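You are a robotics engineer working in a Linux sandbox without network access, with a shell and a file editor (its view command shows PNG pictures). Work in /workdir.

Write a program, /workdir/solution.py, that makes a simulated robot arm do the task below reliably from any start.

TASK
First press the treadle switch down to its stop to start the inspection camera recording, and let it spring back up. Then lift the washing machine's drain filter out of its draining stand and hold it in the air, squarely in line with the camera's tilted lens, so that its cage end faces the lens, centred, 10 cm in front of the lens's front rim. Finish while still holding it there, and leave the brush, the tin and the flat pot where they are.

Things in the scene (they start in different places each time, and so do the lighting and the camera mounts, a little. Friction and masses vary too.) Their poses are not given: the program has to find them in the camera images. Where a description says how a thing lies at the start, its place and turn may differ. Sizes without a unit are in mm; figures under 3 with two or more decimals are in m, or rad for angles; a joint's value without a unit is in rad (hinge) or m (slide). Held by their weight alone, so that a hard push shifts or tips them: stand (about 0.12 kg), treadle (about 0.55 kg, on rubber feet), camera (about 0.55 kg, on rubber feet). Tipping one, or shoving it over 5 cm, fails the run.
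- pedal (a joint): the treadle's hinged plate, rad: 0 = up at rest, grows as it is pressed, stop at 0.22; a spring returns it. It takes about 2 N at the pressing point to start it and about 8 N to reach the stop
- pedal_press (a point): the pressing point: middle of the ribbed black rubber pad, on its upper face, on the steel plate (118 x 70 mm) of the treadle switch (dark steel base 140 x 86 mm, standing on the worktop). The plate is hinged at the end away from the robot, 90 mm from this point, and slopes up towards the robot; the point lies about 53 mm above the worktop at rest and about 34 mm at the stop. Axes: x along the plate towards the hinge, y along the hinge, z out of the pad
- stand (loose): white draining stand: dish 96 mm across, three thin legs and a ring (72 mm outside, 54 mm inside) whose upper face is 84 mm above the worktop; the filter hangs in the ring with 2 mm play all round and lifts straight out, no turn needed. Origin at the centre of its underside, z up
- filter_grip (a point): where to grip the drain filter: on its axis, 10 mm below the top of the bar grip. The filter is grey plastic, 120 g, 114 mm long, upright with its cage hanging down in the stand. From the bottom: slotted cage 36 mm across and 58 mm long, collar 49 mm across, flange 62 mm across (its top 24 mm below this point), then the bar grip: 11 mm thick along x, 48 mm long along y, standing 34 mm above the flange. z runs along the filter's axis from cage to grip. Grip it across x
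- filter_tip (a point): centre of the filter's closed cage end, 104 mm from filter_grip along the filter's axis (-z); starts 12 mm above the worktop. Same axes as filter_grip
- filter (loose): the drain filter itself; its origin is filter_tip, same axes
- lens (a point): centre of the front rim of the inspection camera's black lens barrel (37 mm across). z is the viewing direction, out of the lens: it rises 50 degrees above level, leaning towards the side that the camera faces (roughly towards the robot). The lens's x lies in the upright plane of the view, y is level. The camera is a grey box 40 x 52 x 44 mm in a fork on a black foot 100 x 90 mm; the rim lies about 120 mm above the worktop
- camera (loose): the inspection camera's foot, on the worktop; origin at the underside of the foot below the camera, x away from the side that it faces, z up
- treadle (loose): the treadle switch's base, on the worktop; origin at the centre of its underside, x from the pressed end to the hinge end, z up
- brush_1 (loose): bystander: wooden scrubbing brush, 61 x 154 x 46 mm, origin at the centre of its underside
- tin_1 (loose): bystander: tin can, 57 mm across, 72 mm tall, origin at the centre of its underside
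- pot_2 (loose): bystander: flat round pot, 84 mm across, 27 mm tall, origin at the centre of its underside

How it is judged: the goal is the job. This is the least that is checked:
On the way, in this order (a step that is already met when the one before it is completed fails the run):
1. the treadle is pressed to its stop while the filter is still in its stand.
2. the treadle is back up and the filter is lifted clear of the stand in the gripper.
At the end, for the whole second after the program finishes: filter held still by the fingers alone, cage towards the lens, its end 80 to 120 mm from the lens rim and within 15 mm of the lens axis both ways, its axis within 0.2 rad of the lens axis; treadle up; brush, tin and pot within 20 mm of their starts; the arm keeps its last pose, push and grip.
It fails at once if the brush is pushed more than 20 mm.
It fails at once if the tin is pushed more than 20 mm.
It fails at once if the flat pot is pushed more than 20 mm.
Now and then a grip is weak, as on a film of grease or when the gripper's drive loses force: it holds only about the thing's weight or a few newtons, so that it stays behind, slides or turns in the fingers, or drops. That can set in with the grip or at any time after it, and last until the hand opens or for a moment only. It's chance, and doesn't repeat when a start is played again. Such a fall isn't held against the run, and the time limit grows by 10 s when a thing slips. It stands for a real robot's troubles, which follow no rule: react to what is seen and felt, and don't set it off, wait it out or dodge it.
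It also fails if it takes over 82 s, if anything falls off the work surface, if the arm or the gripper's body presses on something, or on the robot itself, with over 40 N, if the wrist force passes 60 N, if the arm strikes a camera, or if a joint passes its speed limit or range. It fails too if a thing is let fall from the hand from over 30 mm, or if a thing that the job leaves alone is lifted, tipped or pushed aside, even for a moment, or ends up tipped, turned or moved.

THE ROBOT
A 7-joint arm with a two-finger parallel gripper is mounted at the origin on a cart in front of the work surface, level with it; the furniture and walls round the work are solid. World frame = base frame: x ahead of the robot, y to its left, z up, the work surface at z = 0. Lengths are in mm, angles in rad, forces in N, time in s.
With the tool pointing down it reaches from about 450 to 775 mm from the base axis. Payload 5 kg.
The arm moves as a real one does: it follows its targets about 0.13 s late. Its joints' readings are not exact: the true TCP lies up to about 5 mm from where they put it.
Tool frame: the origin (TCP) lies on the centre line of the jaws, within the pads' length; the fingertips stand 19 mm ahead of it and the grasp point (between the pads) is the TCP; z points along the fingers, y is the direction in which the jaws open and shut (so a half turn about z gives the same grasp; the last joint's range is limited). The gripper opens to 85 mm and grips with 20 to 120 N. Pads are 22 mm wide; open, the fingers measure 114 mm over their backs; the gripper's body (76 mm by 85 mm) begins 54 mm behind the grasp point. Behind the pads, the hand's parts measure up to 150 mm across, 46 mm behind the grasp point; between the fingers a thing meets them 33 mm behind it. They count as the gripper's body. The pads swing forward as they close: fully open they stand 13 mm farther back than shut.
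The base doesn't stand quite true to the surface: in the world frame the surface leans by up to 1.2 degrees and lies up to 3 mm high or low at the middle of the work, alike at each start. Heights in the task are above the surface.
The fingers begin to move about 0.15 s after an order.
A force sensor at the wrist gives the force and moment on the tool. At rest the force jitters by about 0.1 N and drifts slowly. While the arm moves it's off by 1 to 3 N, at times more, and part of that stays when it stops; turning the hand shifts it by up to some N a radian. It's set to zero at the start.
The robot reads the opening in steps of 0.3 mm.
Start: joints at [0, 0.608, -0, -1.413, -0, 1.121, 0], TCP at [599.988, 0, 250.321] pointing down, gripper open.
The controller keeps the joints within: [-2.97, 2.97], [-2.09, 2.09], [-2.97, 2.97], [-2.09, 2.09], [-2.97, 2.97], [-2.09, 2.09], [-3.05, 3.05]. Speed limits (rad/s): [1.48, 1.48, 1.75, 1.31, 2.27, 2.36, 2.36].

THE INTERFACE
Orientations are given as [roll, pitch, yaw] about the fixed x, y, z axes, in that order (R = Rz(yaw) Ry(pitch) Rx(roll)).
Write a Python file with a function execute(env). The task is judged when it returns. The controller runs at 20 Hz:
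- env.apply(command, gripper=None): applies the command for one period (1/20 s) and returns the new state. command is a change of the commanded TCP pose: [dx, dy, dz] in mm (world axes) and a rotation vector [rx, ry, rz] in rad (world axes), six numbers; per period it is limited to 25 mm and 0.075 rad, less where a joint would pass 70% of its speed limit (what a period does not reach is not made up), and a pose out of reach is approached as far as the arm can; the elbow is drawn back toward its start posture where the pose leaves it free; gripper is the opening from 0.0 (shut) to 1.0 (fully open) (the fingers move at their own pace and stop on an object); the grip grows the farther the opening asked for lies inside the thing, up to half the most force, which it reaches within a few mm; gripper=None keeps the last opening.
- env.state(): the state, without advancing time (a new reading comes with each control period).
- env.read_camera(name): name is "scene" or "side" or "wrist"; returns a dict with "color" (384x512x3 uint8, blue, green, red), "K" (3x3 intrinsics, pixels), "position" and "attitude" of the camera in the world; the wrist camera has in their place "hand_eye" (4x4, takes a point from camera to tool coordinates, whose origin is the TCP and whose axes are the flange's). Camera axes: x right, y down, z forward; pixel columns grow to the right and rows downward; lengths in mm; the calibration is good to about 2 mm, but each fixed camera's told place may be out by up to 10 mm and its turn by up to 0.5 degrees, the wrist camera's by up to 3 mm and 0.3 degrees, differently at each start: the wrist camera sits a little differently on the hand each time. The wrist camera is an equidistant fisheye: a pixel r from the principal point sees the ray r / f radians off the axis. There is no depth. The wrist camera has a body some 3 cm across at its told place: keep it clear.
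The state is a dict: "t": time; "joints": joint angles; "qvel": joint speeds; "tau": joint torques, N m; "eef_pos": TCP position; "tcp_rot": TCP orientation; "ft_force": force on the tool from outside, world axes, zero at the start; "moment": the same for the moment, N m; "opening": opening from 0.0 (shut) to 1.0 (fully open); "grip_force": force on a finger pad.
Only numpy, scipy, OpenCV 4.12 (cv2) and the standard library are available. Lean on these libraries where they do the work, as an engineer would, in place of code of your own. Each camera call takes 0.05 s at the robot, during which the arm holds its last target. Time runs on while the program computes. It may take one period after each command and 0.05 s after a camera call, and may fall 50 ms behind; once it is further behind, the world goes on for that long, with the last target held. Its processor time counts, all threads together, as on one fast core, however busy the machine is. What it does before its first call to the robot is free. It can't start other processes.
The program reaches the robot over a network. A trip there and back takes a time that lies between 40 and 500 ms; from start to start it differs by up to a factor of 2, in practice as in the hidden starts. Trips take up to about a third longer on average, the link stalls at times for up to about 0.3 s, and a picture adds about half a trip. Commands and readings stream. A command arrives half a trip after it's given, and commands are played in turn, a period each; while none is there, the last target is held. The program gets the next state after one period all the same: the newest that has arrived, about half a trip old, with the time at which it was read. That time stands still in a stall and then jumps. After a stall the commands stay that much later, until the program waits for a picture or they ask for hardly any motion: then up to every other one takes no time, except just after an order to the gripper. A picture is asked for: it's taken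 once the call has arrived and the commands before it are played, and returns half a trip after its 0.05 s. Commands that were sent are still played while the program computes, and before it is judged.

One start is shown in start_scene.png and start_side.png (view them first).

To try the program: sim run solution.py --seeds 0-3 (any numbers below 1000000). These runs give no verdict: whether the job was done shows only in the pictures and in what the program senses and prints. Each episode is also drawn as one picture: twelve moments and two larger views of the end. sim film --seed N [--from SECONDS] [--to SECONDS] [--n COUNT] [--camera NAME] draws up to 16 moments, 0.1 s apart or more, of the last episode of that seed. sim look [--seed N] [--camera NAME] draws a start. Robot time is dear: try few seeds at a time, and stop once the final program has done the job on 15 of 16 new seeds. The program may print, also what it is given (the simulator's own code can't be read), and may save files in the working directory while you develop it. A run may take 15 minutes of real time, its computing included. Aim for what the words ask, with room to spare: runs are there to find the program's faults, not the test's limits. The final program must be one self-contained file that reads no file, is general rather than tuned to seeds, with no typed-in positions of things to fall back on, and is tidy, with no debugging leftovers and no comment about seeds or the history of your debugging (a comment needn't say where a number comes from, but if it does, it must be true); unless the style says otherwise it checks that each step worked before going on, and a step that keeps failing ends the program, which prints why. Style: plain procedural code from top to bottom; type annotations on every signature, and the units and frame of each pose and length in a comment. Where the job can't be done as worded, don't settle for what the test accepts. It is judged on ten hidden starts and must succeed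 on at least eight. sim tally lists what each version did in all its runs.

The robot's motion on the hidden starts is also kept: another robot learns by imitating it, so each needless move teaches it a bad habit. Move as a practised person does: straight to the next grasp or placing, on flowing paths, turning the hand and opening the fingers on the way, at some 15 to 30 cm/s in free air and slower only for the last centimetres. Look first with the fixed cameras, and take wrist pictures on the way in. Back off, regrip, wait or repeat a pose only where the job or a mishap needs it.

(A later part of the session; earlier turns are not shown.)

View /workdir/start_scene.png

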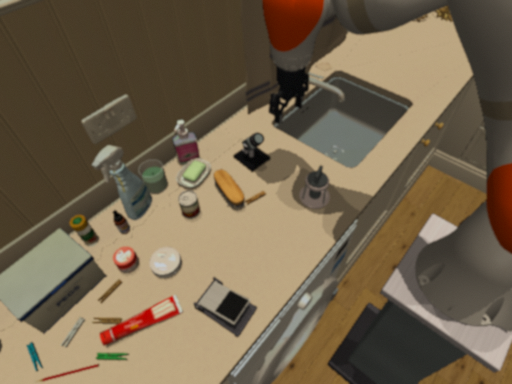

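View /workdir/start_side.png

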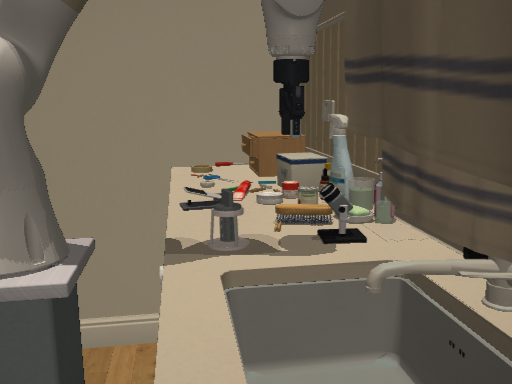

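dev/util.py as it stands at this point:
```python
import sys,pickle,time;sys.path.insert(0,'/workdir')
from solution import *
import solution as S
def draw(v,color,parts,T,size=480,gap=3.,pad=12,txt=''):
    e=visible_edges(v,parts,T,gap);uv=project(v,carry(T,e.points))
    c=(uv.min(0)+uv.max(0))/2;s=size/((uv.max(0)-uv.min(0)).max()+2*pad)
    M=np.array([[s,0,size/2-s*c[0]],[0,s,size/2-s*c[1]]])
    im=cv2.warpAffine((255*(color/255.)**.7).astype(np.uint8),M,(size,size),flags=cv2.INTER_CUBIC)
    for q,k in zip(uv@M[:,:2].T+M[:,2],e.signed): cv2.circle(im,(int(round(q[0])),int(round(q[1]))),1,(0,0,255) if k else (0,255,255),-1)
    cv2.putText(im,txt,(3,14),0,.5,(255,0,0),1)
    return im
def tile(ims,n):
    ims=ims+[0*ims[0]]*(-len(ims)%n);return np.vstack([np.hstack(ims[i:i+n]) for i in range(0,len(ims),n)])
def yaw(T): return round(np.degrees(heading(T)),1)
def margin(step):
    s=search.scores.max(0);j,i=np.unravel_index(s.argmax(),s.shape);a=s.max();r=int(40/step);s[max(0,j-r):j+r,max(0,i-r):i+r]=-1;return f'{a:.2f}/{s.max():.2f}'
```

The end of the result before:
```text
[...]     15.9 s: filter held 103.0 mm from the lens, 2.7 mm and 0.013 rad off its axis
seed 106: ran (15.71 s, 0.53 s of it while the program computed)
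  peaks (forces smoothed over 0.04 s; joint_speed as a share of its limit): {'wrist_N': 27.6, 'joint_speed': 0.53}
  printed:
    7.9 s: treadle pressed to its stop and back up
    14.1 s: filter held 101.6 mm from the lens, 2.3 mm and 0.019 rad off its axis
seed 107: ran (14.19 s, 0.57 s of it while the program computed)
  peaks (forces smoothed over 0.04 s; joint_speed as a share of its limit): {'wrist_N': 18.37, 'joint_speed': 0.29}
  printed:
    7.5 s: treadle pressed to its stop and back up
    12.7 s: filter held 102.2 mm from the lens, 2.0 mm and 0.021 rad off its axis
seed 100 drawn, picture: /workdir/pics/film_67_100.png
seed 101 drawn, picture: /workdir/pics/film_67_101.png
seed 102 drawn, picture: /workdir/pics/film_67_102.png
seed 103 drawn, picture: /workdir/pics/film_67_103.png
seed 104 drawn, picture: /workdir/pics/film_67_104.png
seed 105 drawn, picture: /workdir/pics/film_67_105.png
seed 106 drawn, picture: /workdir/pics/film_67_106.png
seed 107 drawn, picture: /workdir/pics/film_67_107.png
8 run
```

```bash
cd /workdir; sim run solution.py --seeds 108-115 | grep -v drawn; python - <<'E'
import cv2,glob,numpy as np
F=[cv2.imread(sorted(glob.glob(f'/workdir/pics/film_*_{s}.png'))[-1]) for s in range(100,116)]
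ims=[]
for s,f in enumerate(F):
    a=cv2.resize(f[675:],(960,360),interpolation=cv2.INTER_AREA);cv2.putText(a,str(100+s),(420,30),0,.9,(0,255,255),2);ims.append(a)
for k in range(2): cv2.imwrite(f'/workdir/pics/end{k}.png',np.vstack([np.hstack(ims[k*8+i*2:k*8+i*2+2]) for i in range(4)]))
cv2.imwrite('/workdir/pics/z.png',np.vstack([np.hstack([np.hstack([f[:225,:300],f[450:675,900:1200]]) for f in F[i*3:i*3+3]]+[np.zeros((225,600,3),np.uint8)]*(3-len(F[i*3:i*3+3]))) for i in range(6)]))
E
```

View /workdir/pics/end0.png

View /workdir/pics/end1.png

View /workdir/pics/z.png

```text
seed 108: ran (18.47 s, 0.65 s of it while the program computed)
  peaks (forces smoothed over 0.04 s; joint_speed as a share of its limit): {'wrist_N': 23.19, 'joint_speed': 0.51}
  printed:
    8.3 s: treadle pressed to its stop and back up
    11.2 s: the grip gave way
    16.8 s: filter held 101.5 mm from the lens, 2.1 mm and 0.008 rad off its axis
seed 109: ran (15.14 s, 0.6 s of it while the program computed)
  peaks (forces smoothed over 0.04 s; joint_speed as a share of its limit): {'wrist_N': 22.3, 'joint_speed': 0.55}
  printed:
    7.8 s: treadle pressed to its stop and back up
    13.7 s: filter held 103.0 mm from the lens, 2.9 mm and 0.026 rad off its axis
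seed 110: ran (14.6 s, 0.64 s of it while the program computed)
  peaks (forces smoothed over 0.04 s; joint_speed as a share of its limit): {'wrist_N': 22.72, 'joint_speed': 0.55}
  printed:
    7.7 s: treadle pressed to its stop and back up
    13.1 s: filter held 103.2 mm from the lens, 1.5 mm and 0.018 rad off its axis
seed 111: ran (14.12 s, 0.6 s of it while the program computed)
  peaks (forces smoothed over 0.04 s; joint_speed as a share of its limit): {'wrist_N': 20.33, 'joint_speed': 0.45}
  printed:
    7.3 s: treadle pressed to its stop and back up
    12.7 s: filter held 101.7 mm from the lens, 1.4 mm and 0.016 rad off its axis
seed 112: ran (14.57 s, 0.64 s of it while the program computed)
  peaks (forces smoothed over 0.04 s; joint_speed as a share of its limit): {'wrist_N': 22.62, 'joint_speed': 0.31}
  printed:
    7.4 s: treadle pressed to its stop and back up
    13.1 s: filter held 100.5 mm from the lens, 1.2 mm and 0.019 rad off its axis
seed 113: ran (15.27 s, 0.62 s of it while the program computed)
  peaks (forces smoothed over 0.04 s; joint_speed as a share of its limit): {'wrist_N': 24.88, 'joint_speed': 0.55}
  printed:
    8.1 s: treadle pressed to its stop and back up
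    13.8 s: filter held 102.8 mm from the lens, 1.8 mm and 0.024 rad off its axis
seed 114: ran (13.74 s, 0.61 s of it while the program computed)
  peaks (forces smoothed over 0.04 s; joint_speed as a share of its limit): {'wrist_N': 23.07, 'joint_speed': 0.5}
  printed:
    6.8 s: treadle pressed to its stop and back up
    12.3 s: filter held 102.1 mm from the lens, 2.5 mm and 0.027 rad off its axis
seed 115: ran (14.88 s, 0.6 s of it while the program computed)
  peaks (forces smoothed over 0.04 s; joint_speed as a share of its limit): {'wrist_N': 32.46, 'joint_speed': 0.47}
  printed:
    7.3 s: treadle pressed to its stop and back up
    13.3 s: filter held 102.8 mm from the lens, 1.5 mm and 0.006 rad off its axis
8 run
```

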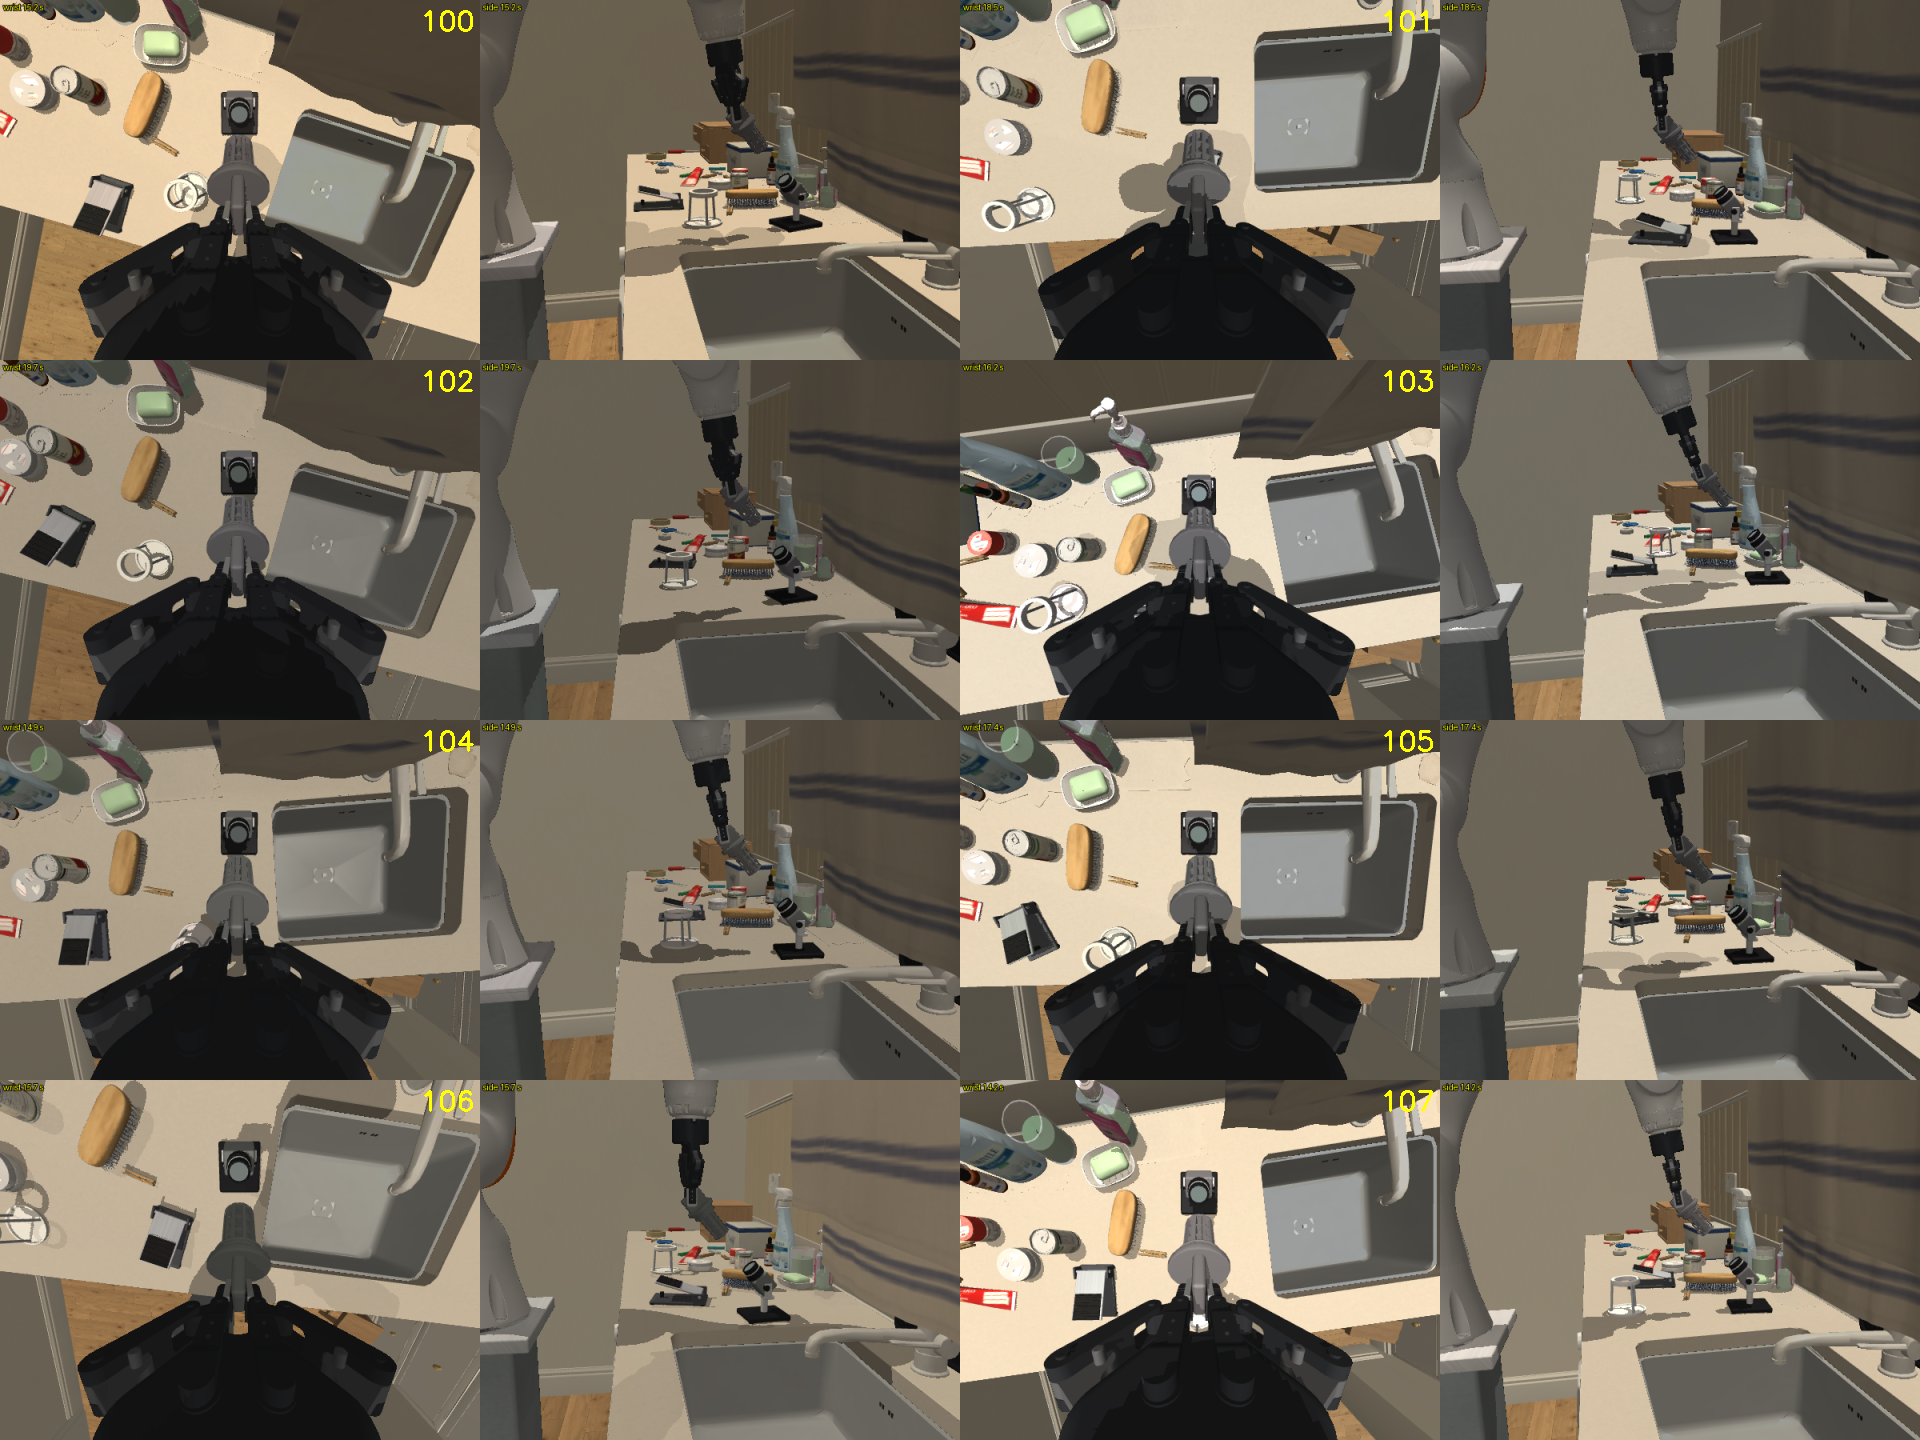

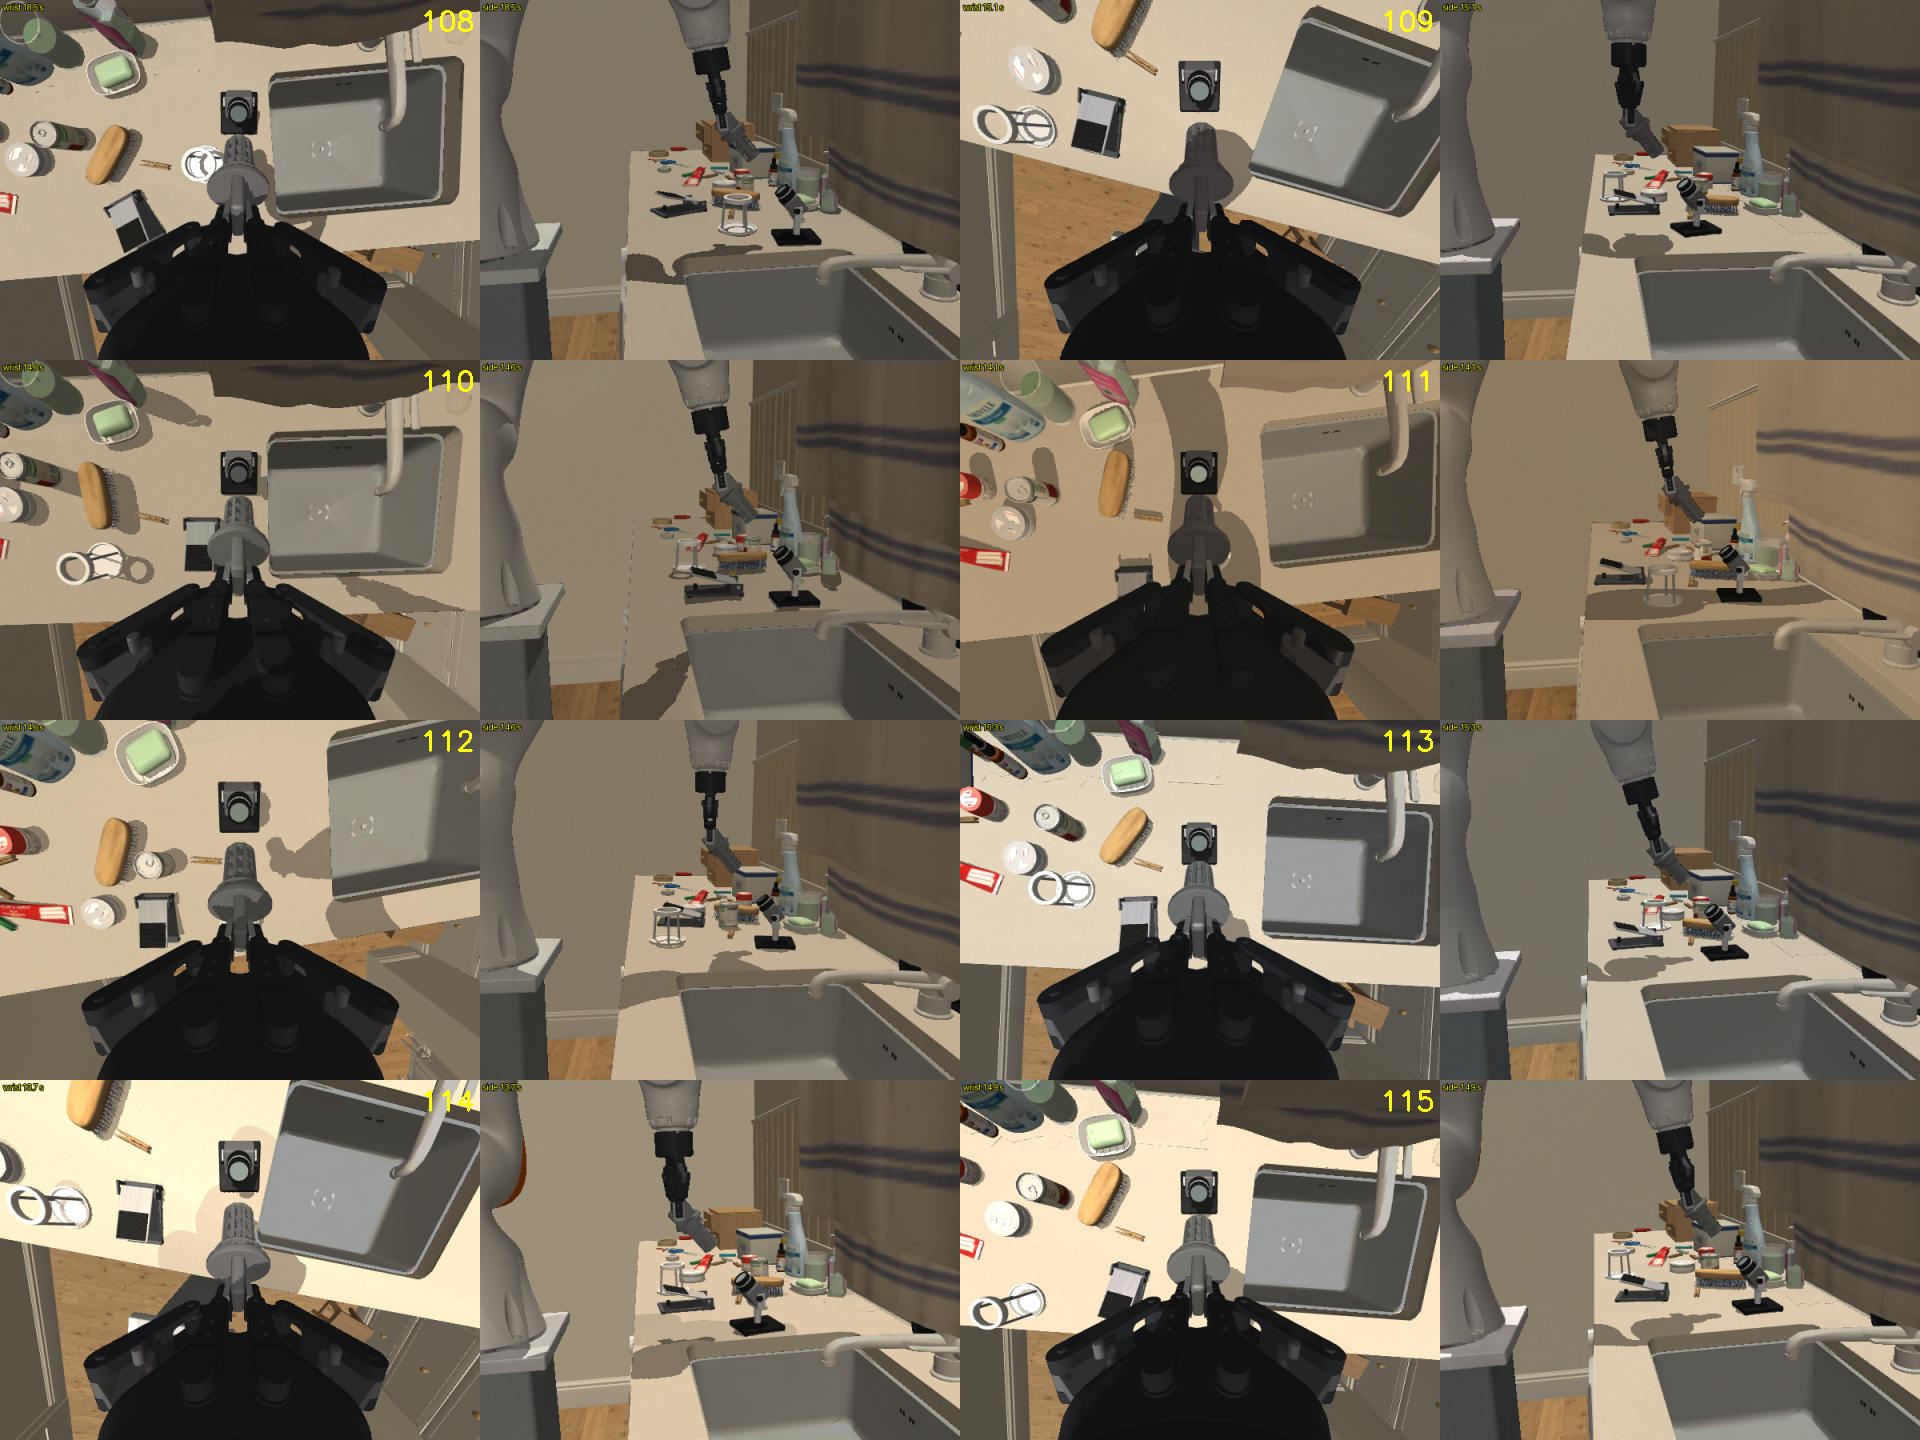

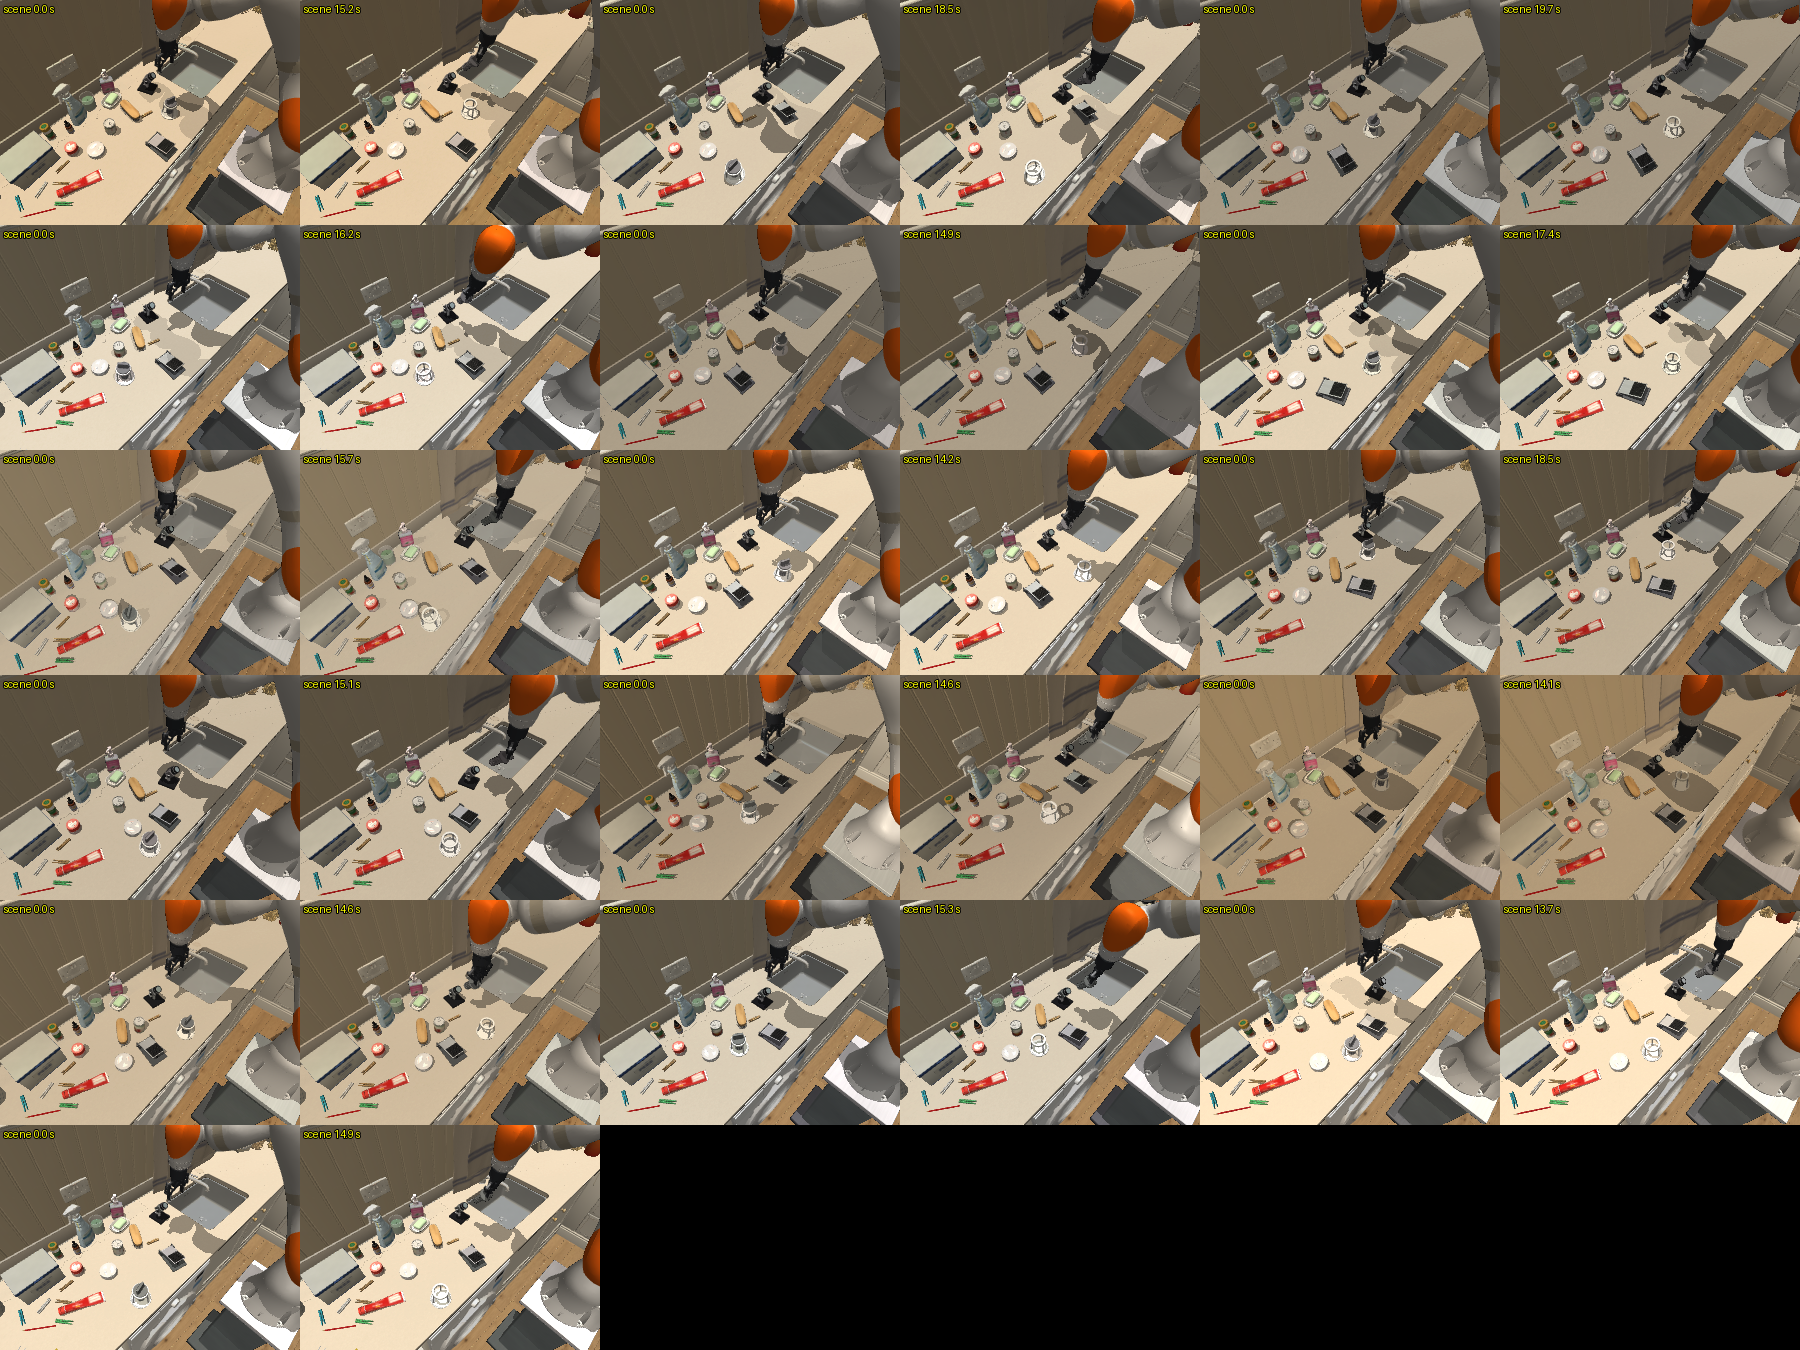

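```bash
cd /workdir; cat > dev/t8.py <<'E'
from util import *
tr=pose((500,100,0))
for x in (585,600,620,700):
    print('filter',x-570,'mm from hinge end: fits =',fingers_fit(cage_grasp(pose((x,100,0),(0,0,np.pi/2))),[(TREADLE,tr),(CAMERA,pose((700,-100,0))),(STAND,pose((450,300,0)))]))
log,shots,fits=pickle.load(open('data/r19.pkl','rb'))
V=[make_view(d,st) for n,d,st,k in shots];cam=find_camera(V[0],V[2]);g=bar_grasp(find_stand(V[0],V[1]),cam)
g=g._replace(home=find_seated_filter(V[4],g.home@np.linalg.inv(SEAT))@SEAT)
class Replay:
    def apply(s,c,o): return shots[6][2]
    def state(s): return shots[6][2]
    def read_camera(s,n): return shots[6][1]
st=shots[5][2];arm=Arm(Replay(),pose_rpy(st['eef_pos'],st['tcp_rot']),st);ih=np.linalg.inv(g.hand)
put_back(arm,g,ih);print('put-back ends at',offset(g.home,arm.target@ih)[:3].round(1),'mm from the seat')
E
python dev/t8.py; md5sum solution.py; sim tally solution.py | tail -25; grep -nE "seed|open\(|pickle" solution.py
```

```text
filter 15 mm from hinge end: fits = False
filter 30 mm from hinge end: fits = True
filter 50 mm from hinge end: fits = True
filter 130 mm from hinge end: fits = True
put-back ends at [-1.7  0.2 13.3] mm from the seat
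4c16573b46d4a37981f0b209257dac71  solution.py
version 1, dev/grab.py: 2 runs, on seeds 0-1; peak wrist force 0 N, highest fall 0 mm, largest shift of a thing to be left alone 0 mm
version 2, dev/grab.py: 16 runs, on seeds 0-15; peak wrist force 0 N, highest fall 0 mm, largest shift of a thing to be left alone 0 mm
version 3, dev/tour.py: 1 runs, on seeds 3; peak wrist force 58 N, highest fall 0 mm, largest shift of a thing to be left alone 0 mm
version 4, dev/logged.py: 22 runs, on seeds 0-19; peak wrist force 37 N, highest fall 3 mm, largest shift of a thing to be left alone 0 mm
version 5, dev/logged.py: 12 runs, on seeds 13-14,16-22; peak wrist force 63 N, highest fall 122 mm, largest shift of a thing to be left alone 77 mm
version 6, dev/logged.py: 6 runs, on seeds 23-28; peak wrist force 27 N, highest fall 0 mm, largest shift of a thing to be left alone 0 mm
version 7, solution.py as it stands: 16 runs, on seeds 100-115; peak wrist force 32 N, highest fall 5 mm, largest shift of a thing to be left alone 0 mm
```

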